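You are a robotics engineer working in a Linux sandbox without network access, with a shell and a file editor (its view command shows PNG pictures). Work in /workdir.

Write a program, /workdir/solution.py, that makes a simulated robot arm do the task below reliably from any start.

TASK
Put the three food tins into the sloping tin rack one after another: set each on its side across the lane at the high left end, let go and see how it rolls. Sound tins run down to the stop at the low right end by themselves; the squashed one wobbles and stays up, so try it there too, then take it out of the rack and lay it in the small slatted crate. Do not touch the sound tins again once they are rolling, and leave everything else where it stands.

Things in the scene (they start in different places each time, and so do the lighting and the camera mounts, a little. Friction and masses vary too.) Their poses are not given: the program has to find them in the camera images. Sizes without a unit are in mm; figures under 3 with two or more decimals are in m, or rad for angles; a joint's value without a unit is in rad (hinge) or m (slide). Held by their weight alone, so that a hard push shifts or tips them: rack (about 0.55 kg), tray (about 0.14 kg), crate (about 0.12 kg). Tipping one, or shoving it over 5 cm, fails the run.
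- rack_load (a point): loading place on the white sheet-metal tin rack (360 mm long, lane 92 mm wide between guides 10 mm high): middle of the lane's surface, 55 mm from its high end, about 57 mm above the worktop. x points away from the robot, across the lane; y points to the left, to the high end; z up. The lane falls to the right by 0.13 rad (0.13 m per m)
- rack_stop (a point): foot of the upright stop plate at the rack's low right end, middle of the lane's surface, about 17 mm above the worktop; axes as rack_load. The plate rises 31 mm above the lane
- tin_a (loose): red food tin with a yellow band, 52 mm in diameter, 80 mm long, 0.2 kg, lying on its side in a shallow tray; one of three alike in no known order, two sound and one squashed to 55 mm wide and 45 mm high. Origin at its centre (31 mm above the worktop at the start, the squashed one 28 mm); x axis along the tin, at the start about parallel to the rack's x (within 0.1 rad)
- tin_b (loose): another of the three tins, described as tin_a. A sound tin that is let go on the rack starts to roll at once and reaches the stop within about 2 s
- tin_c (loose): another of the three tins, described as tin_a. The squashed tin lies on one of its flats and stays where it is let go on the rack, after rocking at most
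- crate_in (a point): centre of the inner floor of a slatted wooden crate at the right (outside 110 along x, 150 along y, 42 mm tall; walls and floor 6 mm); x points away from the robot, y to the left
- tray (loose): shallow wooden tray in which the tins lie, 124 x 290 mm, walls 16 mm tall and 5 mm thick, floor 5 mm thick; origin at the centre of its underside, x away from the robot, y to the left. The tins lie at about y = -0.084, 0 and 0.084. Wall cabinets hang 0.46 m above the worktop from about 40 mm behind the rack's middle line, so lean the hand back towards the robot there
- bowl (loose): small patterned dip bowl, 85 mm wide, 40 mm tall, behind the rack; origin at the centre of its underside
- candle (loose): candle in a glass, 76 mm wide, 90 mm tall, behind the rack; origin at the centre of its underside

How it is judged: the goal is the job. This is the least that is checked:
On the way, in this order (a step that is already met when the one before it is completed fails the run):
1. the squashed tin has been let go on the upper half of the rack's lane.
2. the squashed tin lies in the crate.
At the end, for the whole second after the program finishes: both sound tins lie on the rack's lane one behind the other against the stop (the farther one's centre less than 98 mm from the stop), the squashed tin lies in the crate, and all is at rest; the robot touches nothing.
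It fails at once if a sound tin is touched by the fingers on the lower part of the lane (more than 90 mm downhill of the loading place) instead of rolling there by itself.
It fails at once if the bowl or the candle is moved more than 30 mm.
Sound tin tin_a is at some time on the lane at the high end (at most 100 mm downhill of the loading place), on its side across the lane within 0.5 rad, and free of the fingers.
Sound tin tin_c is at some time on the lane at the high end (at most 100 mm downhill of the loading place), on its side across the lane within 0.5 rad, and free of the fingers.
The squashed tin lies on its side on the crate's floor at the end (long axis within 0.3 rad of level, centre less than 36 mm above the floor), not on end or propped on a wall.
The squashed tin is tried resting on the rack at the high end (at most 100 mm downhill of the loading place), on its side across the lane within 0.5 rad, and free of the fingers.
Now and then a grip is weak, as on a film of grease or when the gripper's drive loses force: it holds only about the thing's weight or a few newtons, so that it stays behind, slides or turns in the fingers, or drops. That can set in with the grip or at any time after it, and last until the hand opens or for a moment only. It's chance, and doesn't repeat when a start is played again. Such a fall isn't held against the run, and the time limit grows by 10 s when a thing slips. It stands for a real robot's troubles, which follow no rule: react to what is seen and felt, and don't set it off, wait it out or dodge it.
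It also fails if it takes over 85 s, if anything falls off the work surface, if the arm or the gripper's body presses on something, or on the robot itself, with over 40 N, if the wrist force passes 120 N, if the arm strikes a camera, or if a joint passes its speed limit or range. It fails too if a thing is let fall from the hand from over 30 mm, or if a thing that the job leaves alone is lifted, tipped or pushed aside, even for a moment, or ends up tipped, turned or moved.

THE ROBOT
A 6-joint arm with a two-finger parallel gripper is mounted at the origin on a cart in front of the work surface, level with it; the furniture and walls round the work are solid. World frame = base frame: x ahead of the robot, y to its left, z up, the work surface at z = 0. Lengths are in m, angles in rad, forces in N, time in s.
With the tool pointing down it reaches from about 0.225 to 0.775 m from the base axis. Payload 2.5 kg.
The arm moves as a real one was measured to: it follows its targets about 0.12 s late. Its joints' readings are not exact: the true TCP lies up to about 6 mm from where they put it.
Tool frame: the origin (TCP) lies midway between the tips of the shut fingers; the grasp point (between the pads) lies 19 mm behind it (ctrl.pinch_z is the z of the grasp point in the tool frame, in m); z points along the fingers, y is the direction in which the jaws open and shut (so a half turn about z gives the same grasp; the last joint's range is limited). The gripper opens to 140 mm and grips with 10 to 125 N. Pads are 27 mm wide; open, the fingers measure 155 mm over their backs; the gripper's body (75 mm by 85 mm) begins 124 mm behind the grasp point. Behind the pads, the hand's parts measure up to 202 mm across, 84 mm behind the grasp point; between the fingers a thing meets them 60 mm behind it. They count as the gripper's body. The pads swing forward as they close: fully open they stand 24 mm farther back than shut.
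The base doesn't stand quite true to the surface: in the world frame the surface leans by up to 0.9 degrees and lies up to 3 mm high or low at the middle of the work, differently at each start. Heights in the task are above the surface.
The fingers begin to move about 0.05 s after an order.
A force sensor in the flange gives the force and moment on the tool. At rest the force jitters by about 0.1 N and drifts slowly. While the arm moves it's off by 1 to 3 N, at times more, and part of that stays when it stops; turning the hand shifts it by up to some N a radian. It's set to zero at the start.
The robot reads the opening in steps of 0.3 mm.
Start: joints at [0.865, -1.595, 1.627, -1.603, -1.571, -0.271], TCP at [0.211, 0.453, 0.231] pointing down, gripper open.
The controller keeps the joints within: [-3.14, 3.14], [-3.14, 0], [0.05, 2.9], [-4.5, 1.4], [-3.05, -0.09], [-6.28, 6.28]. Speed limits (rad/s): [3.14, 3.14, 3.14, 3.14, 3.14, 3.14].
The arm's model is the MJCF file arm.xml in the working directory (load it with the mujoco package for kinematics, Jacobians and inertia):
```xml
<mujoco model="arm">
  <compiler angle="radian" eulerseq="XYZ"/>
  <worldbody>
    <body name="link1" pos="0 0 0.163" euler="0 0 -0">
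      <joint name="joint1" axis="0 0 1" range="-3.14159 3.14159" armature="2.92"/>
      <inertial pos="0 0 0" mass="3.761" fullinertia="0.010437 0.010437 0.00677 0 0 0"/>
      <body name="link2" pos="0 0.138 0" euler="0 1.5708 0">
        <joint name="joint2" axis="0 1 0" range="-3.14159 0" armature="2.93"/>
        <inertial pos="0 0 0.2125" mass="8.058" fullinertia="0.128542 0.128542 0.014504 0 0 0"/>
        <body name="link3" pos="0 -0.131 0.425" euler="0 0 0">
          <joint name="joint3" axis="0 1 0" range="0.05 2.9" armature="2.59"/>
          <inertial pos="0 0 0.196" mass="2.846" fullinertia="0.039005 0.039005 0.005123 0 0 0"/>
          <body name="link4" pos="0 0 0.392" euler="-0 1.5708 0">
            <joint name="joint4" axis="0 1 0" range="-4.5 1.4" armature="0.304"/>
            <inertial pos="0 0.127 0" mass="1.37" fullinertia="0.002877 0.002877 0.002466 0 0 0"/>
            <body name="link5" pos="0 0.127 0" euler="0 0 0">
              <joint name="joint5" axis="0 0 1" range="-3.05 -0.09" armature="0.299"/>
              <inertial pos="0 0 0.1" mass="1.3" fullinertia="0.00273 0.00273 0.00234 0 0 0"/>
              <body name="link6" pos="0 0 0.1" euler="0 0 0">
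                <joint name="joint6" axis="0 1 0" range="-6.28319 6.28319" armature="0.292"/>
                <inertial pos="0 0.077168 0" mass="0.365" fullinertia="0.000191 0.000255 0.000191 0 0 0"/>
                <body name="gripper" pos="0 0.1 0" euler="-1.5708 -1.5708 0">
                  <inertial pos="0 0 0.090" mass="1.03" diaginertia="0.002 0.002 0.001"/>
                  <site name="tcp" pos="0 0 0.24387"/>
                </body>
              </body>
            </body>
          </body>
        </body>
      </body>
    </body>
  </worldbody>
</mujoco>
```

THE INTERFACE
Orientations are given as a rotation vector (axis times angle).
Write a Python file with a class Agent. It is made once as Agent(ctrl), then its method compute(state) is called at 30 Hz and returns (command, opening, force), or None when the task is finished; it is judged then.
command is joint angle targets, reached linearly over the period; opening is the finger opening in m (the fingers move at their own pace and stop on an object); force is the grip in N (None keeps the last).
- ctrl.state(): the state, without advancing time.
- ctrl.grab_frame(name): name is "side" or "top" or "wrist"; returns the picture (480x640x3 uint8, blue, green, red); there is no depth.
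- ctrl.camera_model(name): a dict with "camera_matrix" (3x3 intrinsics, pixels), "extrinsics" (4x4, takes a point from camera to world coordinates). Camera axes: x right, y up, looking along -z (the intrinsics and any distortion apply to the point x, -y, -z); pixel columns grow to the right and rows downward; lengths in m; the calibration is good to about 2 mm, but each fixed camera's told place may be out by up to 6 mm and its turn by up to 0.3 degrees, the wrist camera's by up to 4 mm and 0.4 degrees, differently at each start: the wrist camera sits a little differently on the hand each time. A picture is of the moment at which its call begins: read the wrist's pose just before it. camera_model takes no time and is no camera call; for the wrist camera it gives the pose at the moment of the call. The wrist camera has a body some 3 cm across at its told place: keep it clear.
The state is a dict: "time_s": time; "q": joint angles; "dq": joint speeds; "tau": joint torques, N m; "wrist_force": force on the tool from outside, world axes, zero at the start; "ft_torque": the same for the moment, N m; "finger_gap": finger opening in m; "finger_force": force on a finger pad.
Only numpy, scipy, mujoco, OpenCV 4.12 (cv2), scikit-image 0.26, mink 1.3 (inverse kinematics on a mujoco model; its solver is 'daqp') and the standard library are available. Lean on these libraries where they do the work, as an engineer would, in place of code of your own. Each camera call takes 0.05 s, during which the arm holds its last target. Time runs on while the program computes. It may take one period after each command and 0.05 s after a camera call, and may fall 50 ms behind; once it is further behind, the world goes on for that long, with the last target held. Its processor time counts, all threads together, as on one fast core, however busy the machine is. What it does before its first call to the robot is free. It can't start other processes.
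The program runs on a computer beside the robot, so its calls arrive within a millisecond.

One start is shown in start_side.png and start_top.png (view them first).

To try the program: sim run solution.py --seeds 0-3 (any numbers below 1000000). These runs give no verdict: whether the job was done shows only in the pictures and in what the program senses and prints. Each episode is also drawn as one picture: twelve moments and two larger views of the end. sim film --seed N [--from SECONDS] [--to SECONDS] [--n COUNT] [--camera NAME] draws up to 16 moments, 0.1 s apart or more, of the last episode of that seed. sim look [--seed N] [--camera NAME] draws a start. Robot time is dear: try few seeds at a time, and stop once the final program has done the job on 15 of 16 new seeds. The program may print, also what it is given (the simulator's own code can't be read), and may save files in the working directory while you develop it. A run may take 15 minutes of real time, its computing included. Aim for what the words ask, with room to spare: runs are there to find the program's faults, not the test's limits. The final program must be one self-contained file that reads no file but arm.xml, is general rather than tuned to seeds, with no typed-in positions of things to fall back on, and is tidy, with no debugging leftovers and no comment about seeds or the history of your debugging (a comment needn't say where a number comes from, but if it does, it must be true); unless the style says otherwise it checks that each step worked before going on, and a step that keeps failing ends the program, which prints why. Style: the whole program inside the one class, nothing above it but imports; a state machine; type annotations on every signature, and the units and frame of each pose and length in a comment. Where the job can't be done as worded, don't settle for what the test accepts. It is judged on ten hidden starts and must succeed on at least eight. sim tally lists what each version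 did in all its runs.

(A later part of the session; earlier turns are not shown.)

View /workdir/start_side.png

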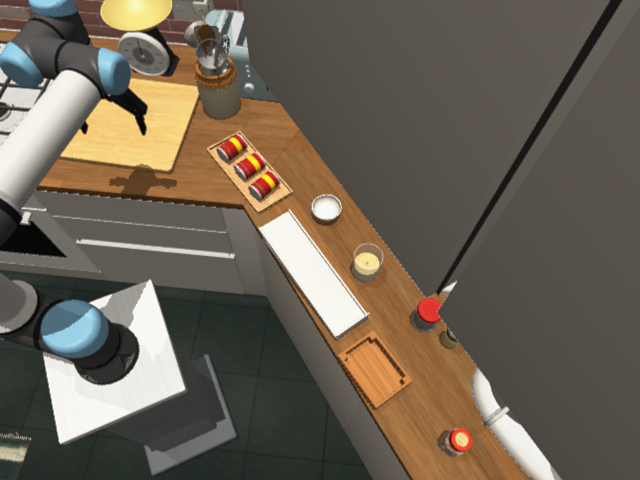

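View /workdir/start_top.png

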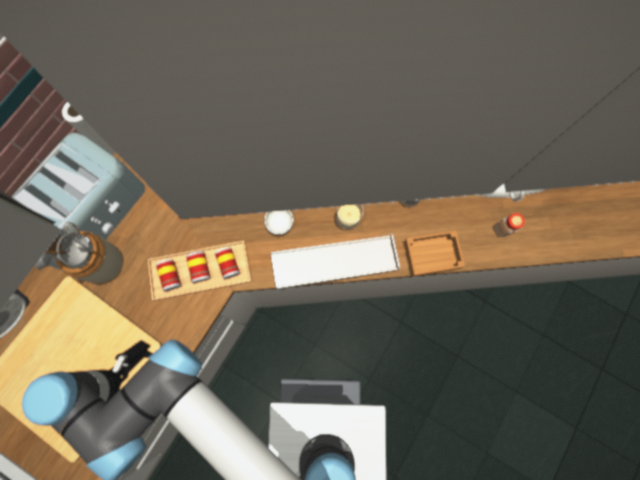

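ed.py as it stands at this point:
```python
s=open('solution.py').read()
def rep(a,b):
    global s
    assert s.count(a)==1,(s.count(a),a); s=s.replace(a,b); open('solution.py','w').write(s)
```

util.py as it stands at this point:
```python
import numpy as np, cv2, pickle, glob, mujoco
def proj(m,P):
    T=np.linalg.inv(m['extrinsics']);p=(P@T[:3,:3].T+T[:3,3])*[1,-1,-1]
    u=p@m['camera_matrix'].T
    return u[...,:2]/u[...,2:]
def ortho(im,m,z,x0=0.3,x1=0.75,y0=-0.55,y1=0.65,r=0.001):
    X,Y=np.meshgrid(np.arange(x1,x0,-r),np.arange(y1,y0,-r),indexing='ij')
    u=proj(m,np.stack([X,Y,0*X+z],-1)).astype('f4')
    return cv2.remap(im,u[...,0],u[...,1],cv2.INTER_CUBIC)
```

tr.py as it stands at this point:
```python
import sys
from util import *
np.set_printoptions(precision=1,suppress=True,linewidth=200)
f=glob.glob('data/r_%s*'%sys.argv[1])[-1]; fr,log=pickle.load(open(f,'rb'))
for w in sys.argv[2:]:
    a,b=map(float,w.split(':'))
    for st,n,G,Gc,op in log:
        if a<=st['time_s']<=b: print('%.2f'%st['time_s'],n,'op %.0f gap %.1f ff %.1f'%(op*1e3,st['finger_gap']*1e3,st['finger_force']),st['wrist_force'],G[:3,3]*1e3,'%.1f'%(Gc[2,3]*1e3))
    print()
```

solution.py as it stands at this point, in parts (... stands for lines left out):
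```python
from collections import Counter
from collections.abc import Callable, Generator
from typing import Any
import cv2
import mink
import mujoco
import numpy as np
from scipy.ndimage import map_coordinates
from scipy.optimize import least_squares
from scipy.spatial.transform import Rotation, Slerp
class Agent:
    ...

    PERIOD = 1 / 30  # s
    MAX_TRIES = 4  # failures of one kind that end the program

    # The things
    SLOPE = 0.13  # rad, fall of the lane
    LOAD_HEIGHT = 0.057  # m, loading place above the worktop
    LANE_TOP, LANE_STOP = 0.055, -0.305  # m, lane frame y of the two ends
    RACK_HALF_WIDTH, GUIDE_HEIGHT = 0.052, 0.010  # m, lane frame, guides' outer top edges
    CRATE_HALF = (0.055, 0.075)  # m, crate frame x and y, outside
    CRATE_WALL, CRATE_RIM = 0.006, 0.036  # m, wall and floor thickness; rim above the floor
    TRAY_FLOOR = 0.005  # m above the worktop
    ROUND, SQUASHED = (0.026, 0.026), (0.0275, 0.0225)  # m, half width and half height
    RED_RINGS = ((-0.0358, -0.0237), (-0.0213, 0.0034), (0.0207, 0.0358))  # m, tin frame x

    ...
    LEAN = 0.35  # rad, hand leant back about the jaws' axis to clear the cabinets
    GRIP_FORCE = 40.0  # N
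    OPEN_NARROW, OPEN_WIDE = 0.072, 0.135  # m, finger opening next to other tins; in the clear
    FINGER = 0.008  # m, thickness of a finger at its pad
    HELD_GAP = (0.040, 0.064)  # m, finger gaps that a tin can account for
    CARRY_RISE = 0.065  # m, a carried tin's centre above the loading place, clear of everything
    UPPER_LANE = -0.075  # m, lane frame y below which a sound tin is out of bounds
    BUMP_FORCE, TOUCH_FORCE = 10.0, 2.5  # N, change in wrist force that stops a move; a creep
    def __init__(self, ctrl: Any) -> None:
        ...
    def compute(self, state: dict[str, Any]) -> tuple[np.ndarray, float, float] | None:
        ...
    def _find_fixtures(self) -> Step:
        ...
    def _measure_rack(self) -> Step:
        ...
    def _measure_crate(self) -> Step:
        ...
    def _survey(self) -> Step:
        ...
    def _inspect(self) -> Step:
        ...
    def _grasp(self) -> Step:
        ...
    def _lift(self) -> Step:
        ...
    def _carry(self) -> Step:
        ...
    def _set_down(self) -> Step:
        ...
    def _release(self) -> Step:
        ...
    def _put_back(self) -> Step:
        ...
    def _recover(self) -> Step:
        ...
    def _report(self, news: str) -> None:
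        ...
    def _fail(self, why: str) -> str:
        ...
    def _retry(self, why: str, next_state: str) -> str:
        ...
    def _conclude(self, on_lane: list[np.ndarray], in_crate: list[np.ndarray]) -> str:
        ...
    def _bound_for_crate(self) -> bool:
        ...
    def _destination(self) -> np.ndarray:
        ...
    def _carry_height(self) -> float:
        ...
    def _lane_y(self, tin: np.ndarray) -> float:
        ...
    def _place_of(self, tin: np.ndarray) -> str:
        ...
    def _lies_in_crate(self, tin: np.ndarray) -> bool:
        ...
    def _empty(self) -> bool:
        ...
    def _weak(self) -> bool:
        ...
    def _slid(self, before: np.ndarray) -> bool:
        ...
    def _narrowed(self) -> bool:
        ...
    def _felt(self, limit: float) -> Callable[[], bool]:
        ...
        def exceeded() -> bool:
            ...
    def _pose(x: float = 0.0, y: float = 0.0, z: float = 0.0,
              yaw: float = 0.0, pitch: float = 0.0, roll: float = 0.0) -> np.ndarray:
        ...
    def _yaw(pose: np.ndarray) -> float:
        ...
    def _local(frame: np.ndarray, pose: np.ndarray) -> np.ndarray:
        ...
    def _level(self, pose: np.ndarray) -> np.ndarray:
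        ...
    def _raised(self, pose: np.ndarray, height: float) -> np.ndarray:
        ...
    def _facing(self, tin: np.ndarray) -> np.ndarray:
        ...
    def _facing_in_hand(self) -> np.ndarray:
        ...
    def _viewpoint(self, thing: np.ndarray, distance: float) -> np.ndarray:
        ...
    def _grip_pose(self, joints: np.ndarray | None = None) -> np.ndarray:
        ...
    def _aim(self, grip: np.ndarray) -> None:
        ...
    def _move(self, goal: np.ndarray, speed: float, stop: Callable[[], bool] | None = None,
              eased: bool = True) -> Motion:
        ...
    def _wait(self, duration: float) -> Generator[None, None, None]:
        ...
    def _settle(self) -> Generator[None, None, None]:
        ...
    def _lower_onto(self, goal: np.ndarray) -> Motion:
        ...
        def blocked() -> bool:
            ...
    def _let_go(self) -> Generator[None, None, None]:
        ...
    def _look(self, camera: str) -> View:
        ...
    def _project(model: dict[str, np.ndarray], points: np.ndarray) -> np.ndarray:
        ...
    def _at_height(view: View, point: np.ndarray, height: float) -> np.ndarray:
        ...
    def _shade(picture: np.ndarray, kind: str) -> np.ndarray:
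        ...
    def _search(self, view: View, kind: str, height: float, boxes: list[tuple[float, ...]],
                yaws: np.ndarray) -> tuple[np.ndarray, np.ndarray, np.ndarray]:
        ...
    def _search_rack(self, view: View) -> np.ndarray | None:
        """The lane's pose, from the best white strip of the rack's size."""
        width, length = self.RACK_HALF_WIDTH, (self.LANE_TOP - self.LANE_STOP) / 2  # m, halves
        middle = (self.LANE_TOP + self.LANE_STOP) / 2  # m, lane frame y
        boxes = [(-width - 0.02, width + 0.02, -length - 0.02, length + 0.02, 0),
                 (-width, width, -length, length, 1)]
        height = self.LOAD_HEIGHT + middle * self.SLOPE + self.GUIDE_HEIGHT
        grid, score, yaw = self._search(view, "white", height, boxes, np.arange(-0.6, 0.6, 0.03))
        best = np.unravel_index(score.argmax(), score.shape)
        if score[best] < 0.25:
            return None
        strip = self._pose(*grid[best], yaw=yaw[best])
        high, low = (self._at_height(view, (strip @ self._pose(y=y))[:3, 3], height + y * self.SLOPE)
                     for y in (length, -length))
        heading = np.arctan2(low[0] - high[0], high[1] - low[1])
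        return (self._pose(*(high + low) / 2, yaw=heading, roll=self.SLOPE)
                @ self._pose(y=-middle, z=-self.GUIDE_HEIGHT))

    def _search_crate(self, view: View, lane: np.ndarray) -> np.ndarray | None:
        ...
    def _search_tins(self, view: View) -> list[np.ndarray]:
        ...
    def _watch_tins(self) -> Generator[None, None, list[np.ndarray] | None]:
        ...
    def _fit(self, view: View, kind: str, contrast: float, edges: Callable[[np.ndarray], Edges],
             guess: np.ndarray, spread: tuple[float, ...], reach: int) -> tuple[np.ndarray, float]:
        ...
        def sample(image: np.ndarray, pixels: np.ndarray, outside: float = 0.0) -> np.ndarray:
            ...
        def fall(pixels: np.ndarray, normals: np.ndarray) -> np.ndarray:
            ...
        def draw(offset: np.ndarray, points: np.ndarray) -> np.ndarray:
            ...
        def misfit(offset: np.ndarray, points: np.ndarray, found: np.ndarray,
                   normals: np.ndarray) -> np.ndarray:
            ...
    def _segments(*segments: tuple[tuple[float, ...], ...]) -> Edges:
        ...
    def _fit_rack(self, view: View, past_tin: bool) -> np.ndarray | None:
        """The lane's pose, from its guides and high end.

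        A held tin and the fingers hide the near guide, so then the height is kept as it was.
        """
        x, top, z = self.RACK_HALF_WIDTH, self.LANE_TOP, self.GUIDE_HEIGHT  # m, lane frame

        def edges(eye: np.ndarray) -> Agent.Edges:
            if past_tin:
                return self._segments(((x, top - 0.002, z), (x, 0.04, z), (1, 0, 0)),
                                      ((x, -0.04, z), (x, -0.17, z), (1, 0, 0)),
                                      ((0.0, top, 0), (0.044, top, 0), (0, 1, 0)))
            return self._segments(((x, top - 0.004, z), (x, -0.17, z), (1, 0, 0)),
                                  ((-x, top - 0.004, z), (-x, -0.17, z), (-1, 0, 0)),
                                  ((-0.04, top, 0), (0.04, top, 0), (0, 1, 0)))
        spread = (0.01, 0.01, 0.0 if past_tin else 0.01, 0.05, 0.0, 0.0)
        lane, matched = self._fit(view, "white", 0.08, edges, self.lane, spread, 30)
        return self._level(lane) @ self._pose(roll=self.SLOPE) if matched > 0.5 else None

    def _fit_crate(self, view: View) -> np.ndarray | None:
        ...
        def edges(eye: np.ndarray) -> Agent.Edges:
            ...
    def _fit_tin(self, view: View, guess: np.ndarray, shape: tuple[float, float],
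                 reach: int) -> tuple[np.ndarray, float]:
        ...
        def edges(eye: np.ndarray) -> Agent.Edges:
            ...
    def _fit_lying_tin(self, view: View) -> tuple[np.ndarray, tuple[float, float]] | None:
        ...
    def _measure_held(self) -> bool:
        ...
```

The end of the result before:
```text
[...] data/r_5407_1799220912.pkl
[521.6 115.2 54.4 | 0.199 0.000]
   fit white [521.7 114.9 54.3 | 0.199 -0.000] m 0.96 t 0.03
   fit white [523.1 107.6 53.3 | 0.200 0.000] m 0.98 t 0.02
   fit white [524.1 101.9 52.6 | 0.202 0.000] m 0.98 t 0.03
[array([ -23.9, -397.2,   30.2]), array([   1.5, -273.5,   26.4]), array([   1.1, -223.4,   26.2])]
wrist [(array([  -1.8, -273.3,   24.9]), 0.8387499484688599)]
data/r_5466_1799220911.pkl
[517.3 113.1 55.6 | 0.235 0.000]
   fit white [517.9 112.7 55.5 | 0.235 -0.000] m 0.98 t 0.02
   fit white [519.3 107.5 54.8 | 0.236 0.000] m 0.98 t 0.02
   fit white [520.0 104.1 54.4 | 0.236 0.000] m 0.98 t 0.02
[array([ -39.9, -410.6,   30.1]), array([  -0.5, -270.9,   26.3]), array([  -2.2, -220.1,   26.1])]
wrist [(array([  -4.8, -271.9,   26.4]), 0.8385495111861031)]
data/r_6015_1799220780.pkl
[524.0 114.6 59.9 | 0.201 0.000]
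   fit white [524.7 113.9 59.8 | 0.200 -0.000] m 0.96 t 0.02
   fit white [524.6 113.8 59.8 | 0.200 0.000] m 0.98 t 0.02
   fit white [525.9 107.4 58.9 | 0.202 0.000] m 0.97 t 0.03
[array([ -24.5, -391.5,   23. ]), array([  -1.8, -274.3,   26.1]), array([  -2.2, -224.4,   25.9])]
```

```bash
cd /workdir; python - <<'E'
from ed import rep
rep('''    LANE_TOP, LANE_STOP = 0.055, -0.305  # m, lane frame y of the two ends
''','''    RACK_LENGTH = 0.360  # m
    LANE_TOP, LANE_STOP = 0.055, -0.297  # m, lane frame y of the high end and the stop's face
''')
rep('''self.RACK_HALF_WIDTH, (self.LANE_TOP - self.LANE_STOP) / 2  # m, halves
        middle = (self.LANE_TOP + self.LANE_STOP) / 2  # m, lane frame y''','''self.RACK_HALF_WIDTH, self.RACK_LENGTH / 2  # m, halves
        middle = self.LANE_TOP - length  # m, lane frame y''')
rep('''        return self._level(lane) @ self._pose(roll''','''        if past_tin:
            lane = self._raised(lane, self.lane[2, 3] - lane[2, 3])
        return self._level(lane) @ self._pose(roll''')
E
cat > inj.py <<'E'

Logged = Agent
class Agent(Logged):
    def __init__(s,c):
        super().__init__(c); s.n=0; s.k=0
        h=int(abs(c.camera_model('top')['extrinsics'][0,3])*1e6)
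        s.plan=PLANS[h%len(PLANS)][:]; print('plan',s.plan)
    def compute(s,st):
        r=super().compute(st)
        if r is None: return r
        if s.plan and s.k==0:
            name,crate,y=s.plan[0]
            G=s._grip_pose()
            if s.name==name and s._bound_for_crate()==crate and ((name=='carry' and s._lane_y(G)<y) or (name=='lift' and G[2,3]>y)):
                s.plan.pop(0); s.k=1; print('INJECT',round(st['time_s'],2),name,sh(G))
        if s.k:
            s.k=(s.k+1)%6
            return r[0],0.06,r[2]
        return r
E
(cat solution.py devtail.py; echo "PLANS=[[('carry',False,0.15),('carry',True,-0.08)]]"; cat inj.py) > dev_a.py
(cat solution.py devtail.py; echo "PLANS=[[('lift',False,0.09),('carry',False,0.085)]]"; cat inj.py) > dev_b.py
sim run dev_a.py --seeds 5 | cut -c1-170; sim run dev_b.py --seeds 6 | cut -c1-170
```

```text
seed 5: ran (78.02 s, 3.0 s of it while the program computed)
  peaks (forces smoothed over 0.04 s; joint_speed as a share of its limit): {'wrist_N': 17.09, 'joint_speed': 0.4}
  printed:
    plan [('carry', False, 0.15), ('carry', True, -0.08)]
      0.1 >measure_rack   m=
      2.2 >measure_crate lane [529.2 140.2 56.6 | 0.209 0.000] shift [ 6.3 -1.2 -0.4]  m=wh0.97
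      3.8 >survey   m=wo0.80
      5.8 >inspect   m=
      7.0 >grasp [534.8 304.8 29.7 | 0.233 -0.001](0.0275, 0.0225) room 0.080 in lane [39.7 155.0 -47.4 | 0.024 -0.004]  m=re0.69 re0.97
      9.4 >lift held [-0.1 -2.4 -1.1 | -0.005 -0.006] gap 53.5 f 41  m=re0.92
     11.2 >carry held [-0.1 -2.2 -1.1 | -0.006 -0.002] gap 53.5 f 40  m=re0.92 re0.92
    INJECT 11.58 carry [534.2 284.2 121.4 | 0.210 -0.001]
     12.2 s  the tin is lost on the way
     12.2 >recover held [-0.1 -2.2 -1.1 | -0.006 -0.002] gap 0.0 f 0  m=
     12.9 >survey   m=
     14.2 >inspect   m=
     15.4 >grasp [521.2 337.2 30.4 | 0.187 -0.007](0.0275, 0.0225) room 0.092 in lane [33.1 189.3 -51.2 | -0.023 -0.004]  m=re0.69 re0.97
     17.8 >lift held [0.0 -2.4 -1.4 | -0.004 0.003] gap 53.5 f 41  m=re0.92
     19.6 >carry held [-0.0 -2.3 -1.4 | -0.005 0.002] gap 53.5 f 41  m=re0.93 re0.93
     21.0 >set_down held [0.0 -2.3 -1.4 | -0.006 0.004] gap 53.5 f 41 lane [529.4 140.0 56.6 | 0.210 0.000]  m=re0.92 wh0.96
     23.1 >release in dest [0.0 0.1 23.6 | -0.000 0.000]  m=
     23.6 >survey   m=
     24.8 s  the tin stayed up
     24.8 >inspect   m=
     25.8 >grasp [529.9 136.8 78.5 | 0.209 0.006](0.0275, 0.0225) room 0.286 in lane [-0.1 -0.3 22.1 | -0.000 0.006]  m=re0.70 re0.97
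     28.1 >lift held [-0.3 -2.3 -0.5 | -0.007 -0.013] gap 53.5 f 41  m=re0.92
     29.6 >carry held [-0.2 -2.3 -0.7 | -0.008 -0.009] gap 53.5 f 40  m=re0.92 re0.92
    INJECT 30.47 carry [540.3 47.2 121.4 | 0.202 -0.001]
     31.1 s  the tin is lost on the way
     31.1 >recover held [-0.2 -2.3 -0.7 | -0.008 -0.009] gap 0.0 f 0  m=
     31.8 >survey   m=
     33.2 >inspect   m=
     34.5 >grasp [561.3 -137.7 48.0 | 0.365 -0.148](0.0275, 0.0225) room 0.557 in lane [-26.6 -277.0 27.5 | 0.135 -0.167]  m=re0.69 re0.72
     36.9 >lift held [-0.3 -0.0 11.6 | -0.006 0.048] gap 48.2 f 42  m=re0.62 re0.62 re0.63 re0.63 re0.29 re0.55
     38.9 >carry held [-0.3 0.1 11.9 | -0.007 0.046] gap 48.2 f 40  m=re0.64 re0.64 re0.64 re0.64 re0.14 re0.49 re0.64 re0.65 re0.64 re0.64 re0.14 re0.65
     40.4 >set_down held [-0.4 -4.7 10.2 | -0.005 0.038] gap 48.2 f 40 lane [529.4 140.0 56.6 | 0.210 0.000]  m=re0.66 re0.63 re0.63 re0.66 re0.12 re0.64
     43.0 s  the tin meets an edge on the way down
     43.0 >carry held [-0.4 -4.7 10.2 | -0.005 0.038] gap 48.2 f 40  m=
     43.8 >set_down held [-0.2 -4.7 10.1 | -0.004 0.045] gap 48.2 f 40 lane [529.4 140.0 56.6 | 0.210 0.000]  m=re0.62 re0.63 re0.62 re0.67 re0.12 re0.64
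     46.3 s  the tin meets an edge on the way down
     46.3 >carry held [-0.2 -4.7 10.1 | -0.004 0.045] gap 48.2 f 40  m=
     47.1 >set_down held [-0.2 -4.7 10.0 | -0.004 0.047] gap 48.2 f 40 lane [529.4 140.0 56.6 | 0.210 0.000]  m=re0.67 re0.64 re0.65 re0.66 re0.12 re0.65
     49.5 >release in dest [0.4 -0.2 30.2 | 0.000 0.001]  m=
     50.6 >inspect   m=
     51.2 s  the squashed tin lies in the crate
     51.2 >survey in crate [0.3 -24.1 20.0 | -0.001 -0.010]  m=re0.71 re0.96
     53.3 >inspect   m=
     54.8 >grasp [509.0 426.8 33.3 | 0.227 0.007](0.026, 0.026) room 0.065 in lane [39.8 279.3 -60.0 | 0.018 0.005]  m=re0.97 re0.71
     57.1 >lift held [-0.0 -2.4 -0.0 | -0.004 -0.015] gap 50.1 f 41  m=re0.93
     58.9 >carry held [0.0 -2.3 -0.2 | -0.005 -0.011] gap 50.1 f 40  m=re0.92 re0.93
     60.7 >set_down held [0.0 -2.2 -0.1 | -0.005 -0.010] gap 50.1 f 40 lane [517.8 135.1 56.6 | 0.261 0.000]  m=re0.91 wh0.96
     62.9 >release in dest [-0.1 -0.0 26.2 | -0.000 -0.000]  m=
     63.4 >survey in crate [13.2 455.4 78.8 | 0.094 -0.000]  m=
     64.6 s  the tin rolled
     64.6 >inspect   m=
     66.3 >grasp [494.1 490.5 34.4 | 0.352 0.011](0.026, 0.026) room 0.325 in lane [68.8 343.6 -67.3 | 0.091 -0.001]  m=re0.97 re0.71
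     68.8 >lift held [0.6 -2.3 -8.4 | -0.005 -0.012] gap 49.8 f 41  m=re0.94
     70.5 >carry held [0.6 -2.2 -8.4 | -0.007 -0.011] gap 49.8 f 41  m=re0.94 re0.94
     72.6 >set_down held [0.6 -2.2 -8.4 | -0.007 -0.011] gap 49.8 f 41 lane [519.7 130.3 56.6 | 0.261 0.000]  m=re0.94 wh0.98
     74.8 >release in dest [0.1 -0.1 26.0 | 0.000 0.000]  m=
     75.3 >survey in crate [14.5 450.3 78.7 | 0.094 0.000]  m=
     76.5 s  the tin rolled
     76.5 s  done: the second sound tin lies 72 mm from the stop
seed 5 drawn, picture: /workdir/pics/film_15_5.png
1 run
seed 6: ran (59.23 s, 1.82 s of it while the program computed)
  peaks (forces smoothed over 0.04 s; joint_speed as a share of its limit): {'wrist_N': 5.62, 'joint_speed': 0.42}
  printed:
    plan [('lift', False, 0.09), ('carry', False, 0.085)]
      0.1 >measure_rack   m=
      2.2 >measure_crate lane [522.6 117.5 62.6 | 0.220 0.000] shift [-0.2  0.7  5.5]  m=wh0.98
      3.7 >survey   m=wo0.76
      5.7 >inspect   m=
      7.0 >grasp [534.6 285.6 36.0 | 0.420 -0.008](0.026, 0.026) room 0.078 in lane [48.4 156.6 -47.3 | 0.197 -0.033]  m=re0.98 re0.71
      9.4 >lift held [0.6 -2.4 -0.0 | 0.003 -0.010] gap 50.1 f 41  m=re0.93
    INJECT 10.63 lift [534.6 285.5 92.2 | 0.318 -0.005]
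     11.0 s  the tin is lost on lifting
     11.0 >recover held [0.6 -2.4 -0.1 | 0.002 -0.009] gap 16.7 f 0  m=re0.92
     11.7 >survey   m=
     13.2 >inspect   m=
     14.5 >grasp [547.8 287.0 35.5 | 0.282 -0.006](0.026, 0.026) room 0.083 in lane [61.6 155.1 -47.5 | 0.061 -0.014]  m=re0.97 re0.70
     16.8 >lift held [0.3 -2.4 0.3 | 0.004 -0.016] gap 50.1 f 41  m=re0.92
     18.6 >carry held [0.3 -2.4 0.1 | 0.002 -0.016] gap 50.1 f 40  m=re0.92 re0.92
    INJECT 19.35 carry [533.8 192.0 127.3 | 0.220 -0.001]
     20.0 s  the tin is lost on the way
     20.0 >recover held [0.3 -2.4 0.1 | 0.002 -0.016] gap 39.8 f 34  m=
     20.6 >survey   m=
     21.8 >inspect   m=
     23.2 >grasp [516.3 361.5 36.5 | 0.364 -0.009](0.026, 0.026) room 0.083 in lane [47.2 234.1 -56.9 | 0.141 -0.027]  m=re0.97 re0.70
     25.5 >lift held [0.5 -2.4 -0.0 | 0.004 -0.012] gap 50.1 f 41  m=re0.92
     27.3 >carry held [0.5 -2.4 -0.1 | 0.003 -0.012] gap 50.1 f 40  m=re0.93 re0.92
     29.0 >set_down held [0.5 -2.5 -0.1 | 0.002 -0.011] gap 50.1 f 40 lane [524.8 109.1 62.6 | 0.223 0.000]  m=re0.92 wh0.98
     31.1 >release in dest [0.0 0.1 27.1 | -0.000 0.000]  m=
     31.6 >survey   m=
     32.8 s  the tin rolled
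     32.8 >inspect   m=
     34.4 >grasp [504.8 444.7 35.0 | 0.350 -0.015](0.0275, 0.0225) room 0.312 in lane [54.9 325.3 -70.3 | 0.124 -0.031]  m=re0.70 re0.97
     36.7 >lift held [0.7 -2.5 -0.7 | 0.003 -0.005] gap 53.5 f 41  m=re0.91
     38.5 >carry held [0.7 -2.5 -0.8 | 0.002 -0.004] gap 53.5 f 41  m=re0.91 re0.91
     40.6 >set_down held [0.7 -2.5 -0.7 | 0.002 -0.004] gap 53.5 f 41 lane [525.2 105.5 62.6 | 0.224 0.000]  m=re0.91 wh0.96
     42.7 >release in dest [0.0 0.2 24.4 | -0.000 0.000]  m=
     43.2 >survey   m=
     44.3 s  the tin stayed up
     44.3 >inspect   m=
     45.2 >grasp [525.6 103.0 84.0 | 0.225 -0.006](0.0275, 0.0225) room 0.220 in lane [-0.2 0.3 21.6 | -0.000 -0.006]  m=re0.70 re0.97
     47.6 >lift held [0.2 -2.5 0.1 | 0.004 -0.017] gap 53.5 f 41  m=re0.92
     49.1 >carry held [0.2 -2.5 0.1 | 0.003 -0.015] gap 53.5 f 41  m=re0.92 re0.92
     51.5 >set_down held [0.2 -2.6 0.2 | 0.004 -0.014] gap 53.5 f 41 lane [525.2 105.5 62.6 | 0.224 0.000]  m=re0.88
     54.1 >release in dest [-0.0 0.0 21.1 | -0.000 -0.000]  m=
     55.1 >inspect   m=
     55.8 s  the squashed tin lies in the crate
     55.8 >survey in crate [-0.2 1.1 19.0 | 0.001 -0.022]  m=re0.69 re0.95
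     57.7 s  done: the second sound tin lies 79 mm from the stop
seed 6 drawn, picture: /workdir/pics/film_16_6.png
1 run
```

View /workdir/pics/film_15_5.png

```bash
cd /workdir; cat > fv.py <<'E'
import sys
from util import *
f=glob.glob('data/r_%s*'%sys.argv[1])[-1]; fr,log=pickle.load(open(f,'rb')); ims=[]
for t in sys.argv[2:]:
    x=min(fr,key=lambda x:abs(x[0]-float(t))); im=x[3][0].copy()
    if x[2]=='top': im=cv2.resize(im[130:370,140:460],(640,480))
    cv2.putText(im,'%.1f %s'%x[:2],(5,20),0,.7,(255,255,0),2); ims.append(im)
while len(ims)%3: ims.append(0*ims[0])
cv2.imwrite('m.png',np.vstack([np.hstack(ims[i:i+3]) for i in range(0,len(ims),3)]))
E
python fv.py 76 14.2 33.2 34.5 36.9 40.4 51.2 54.8 66.3 68.8; python tr.py 76 68.0:68.5 42.3:43.1
```

View /workdir/m.png

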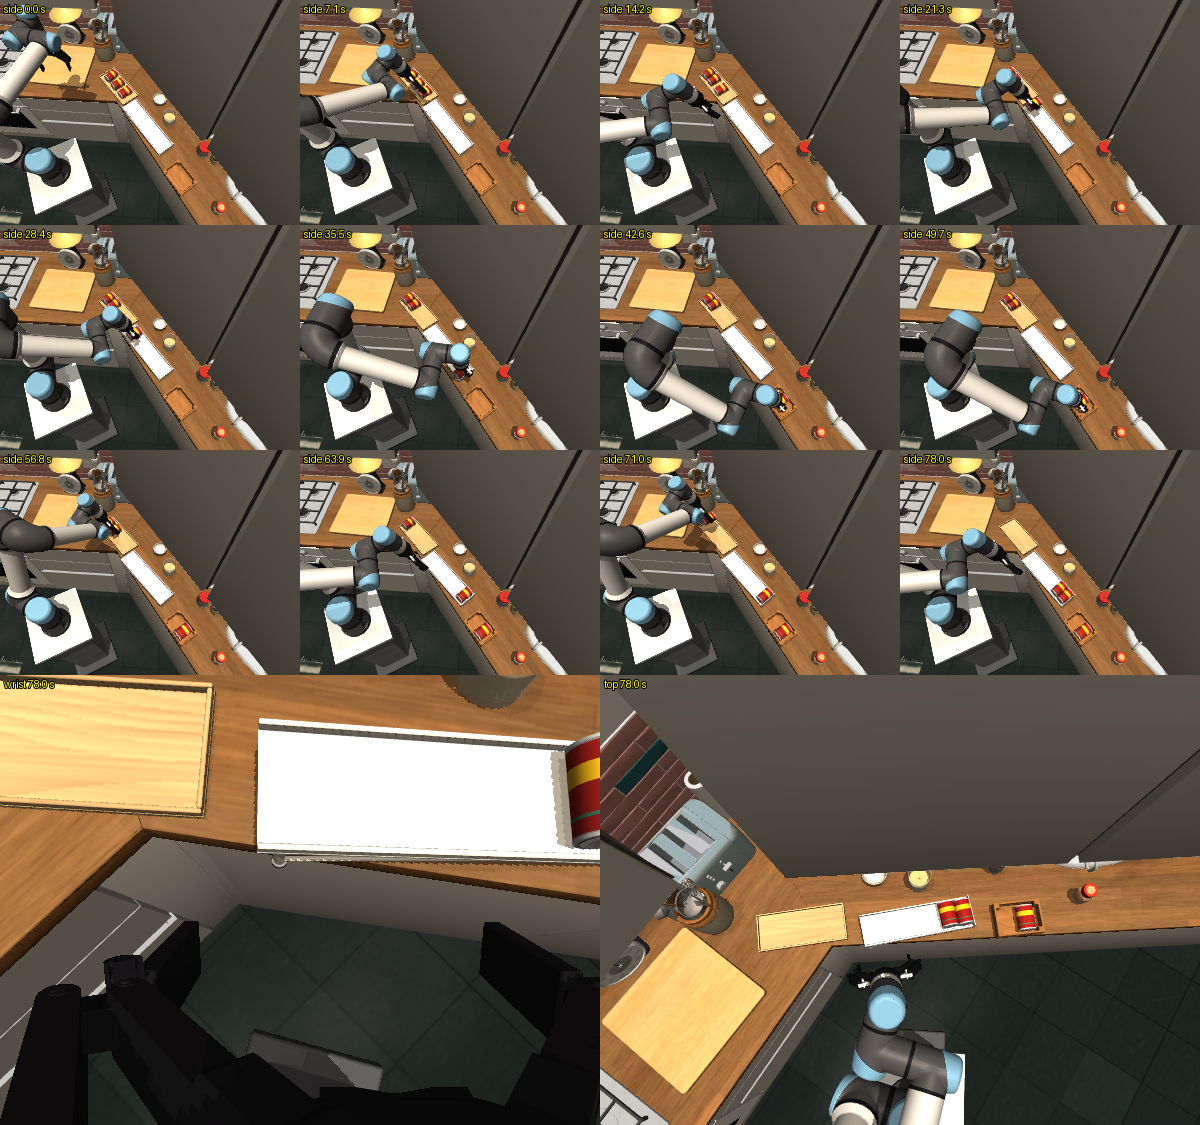

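```text
68.03 grasp op 72 gap 72.1 ff 2.4 [-0.  -1.9  5.3] [494.6 490.8  41.9] 43.1
68.06 grasp op 72 gap 72.1 ff 1.0 [ 0.9 -0.8  2.8] [494.5 490.7  42.2] 43.6
68.09 grasp op 72 gap 72.1 ff 0.3 [ 0.7 -0.6  0.7] [494.4 490.6  42.5] 44.0
68.12 grasp op 72 gap 72.1 ff 0.0 [ 0.3 -0.9  0.1] [494.3 490.6  42.7] 44.3
68.16 grasp op 72 gap 72.1 ff 0.0 [ 0.4 -0.9  0. ] [494.2 490.5  43. ] 44.5
68.19 grasp op 72 gap 72.1 ff 0.0 [ 0.3 -1.1  0. ] [494.1 490.5  43.4] 44.6
68.22 grasp op 72 gap 72.1 ff 0.0 [ 0.1 -1.1  0.3] [494.1 490.5  43.8] 44.6
68.26 grasp op 72 gap 72.1 ff 0.0 [ 0.1 -1.1  0.4] [494.1 490.5  44.1] 44.6
68.29 grasp op 72 gap 72.1 ff 0.0 [ 0.2 -1.   0.3] [494.1 490.5  44.3] 44.6
68.33 grasp op 0 gap 72.1 ff 0.0 [ 0.3 -1.   0.5] [494.1 490.5  44.5] 44.6
68.36 grasp op 0 gap 72.1 ff 0.0 [ 0.  -0.9  0.5] [494.1 490.5  44.5] 44.6
68.39 grasp op 0 gap 69.7 ff 0.0 [ 0.1 -0.9  0.5] [494.1 490.5  44.6] 44.6
68.42 grasp op 0 gap 62.0 ff 0.0 [-0.1 -0.9  0.4] [494.1 490.5  44.6] 44.6
68.46 grasp op 0 gap 53.8 ff 0.1 [-0.  -0.1  0.9] [494.1 490.6  44.6] 44.6
68.49 grasp op 0 gap 49.8 ff 40.9 [-0.3 -1.4  0.9] [494.3 490.6  44.9] 44.6

42.32 set_down op 0 gap 48.2 ff 45.1 [-2.5  1.   9.6] [ 580.9 -314.9   23.8] 23.1
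42.35 set_down op 0 gap 48.2 ff 45.1 [-2.7  0.8  9.8] [ 580.9 -314.9   23.8] 23.1
42.38 set_down op 0 gap 48.2 ff 45.1 [-2.7  0.8  9.6] [ 580.9 -314.9   23.8] 23.1
42.42 set_down op 0 gap 48.2 ff 45.1 [-2.7  0.9 10. ] [ 580.9 -314.9   23.8] 23.1
42.45 set_down op 0 gap 48.2 ff 45.1 [-2.6  0.9  9.5] [ 580.9 -314.9   23.8] 23.1
42.48 set_down op 0 gap 48.2 ff 45.1 [-2.7  0.9  9.6] [ 580.9 -314.9   23.8] 23.4
42.52 set_down op 0 gap 48.2 ff 45.1 [-2.7  0.8  9.7] [ 580.9 -314.9   23.8] 24.1
42.55 set_down op 0 gap 48.2 ff 44.8 [-2.4  0.8  8.7] [ 580.9 -314.9   23.8] 25.4
42.58 set_down op 0 gap 48.2 ff 43.4 [-1.1  0.3  5.7] [ 580.8 -314.9   23.9] 27.0
42.62 set_down op 0 gap 48.2 ff 41.2 [ 0.7 -0.5  1. ] [ 580.8 -314.9   24.2] 29.0
42.65 set_down op 0 gap 48.2 ff 40.0 [ 0.6 -0.8 -1.5] [ 580.6 -314.8   24.7] 31.2
42.68 set_down op 0 gap 48.2 ff 39.9 [ 0.5 -0.2 -2.2] [ 580.5 -314.7   25.5] 33.5
42.72 set_down op 0 gap 48.2 ff 39.9 [ 1.  -0.5 -1.9] [ 580.4 -314.7   26.8] 35.8
42.75 set_down op 0 gap 48.2 ff 39.9 [ 1.  -0.4 -1.5] [ 580.5 -314.7   28.5] 38.0
42.78 set_down op 0 gap 48.2 ff 39.9 [ 0.8 -0.7 -1.6] [ 580.5 -314.7   30.5] 39.9
42.82 set_down op 0 gap 48.2 ff 39.9 [ 0.4 -0.5 -1.9] [ 580.6 -314.8   32.6] 41.6
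42.85 set_down op 0 gap 48.2 ff 39.9 [ 0.4 -1.1 -2. ] [ 580.6 -314.8   34.8] 42.8
42.88 set_down op 0 gap 48.2 ff 39.9 [ 0.6 -0.8 -1.9] [ 580.7 -314.8   36.9] 43.6
42.92 set_down op 0 gap 48.2 ff 39.9 [ 1.1 -0.9 -1.1] [ 580.7 -314.9   38.8] 43.8
42.95 carry op 0 gap 48.2 ff 39.9 [ 1.1 -0.6 -0.9] [ 580.8 -314.9   40.4] 44.3
42.98 carry op 0 gap 48.2 ff 39.9 [ 0.5 -0.1 -1.4] [ 580.8 -314.9   41.6] 45.9
43.02 carry op 0 gap 48.2 ff 39.9 [ 0.9 -0.4 -1.3] [ 580.8 -314.9   42.6] 48.5
43.05 carry op 0 gap 48.2 ff 39.9 [ 1.  -0.3 -2.1] [ 580.8 -315.    43.4] 52.0
43.08 carry op 0 gap 48.2 ff 39.9 [ 0.8 -0.3 -2.5] [ 580.7 -314.9   44.5] 56.4
```

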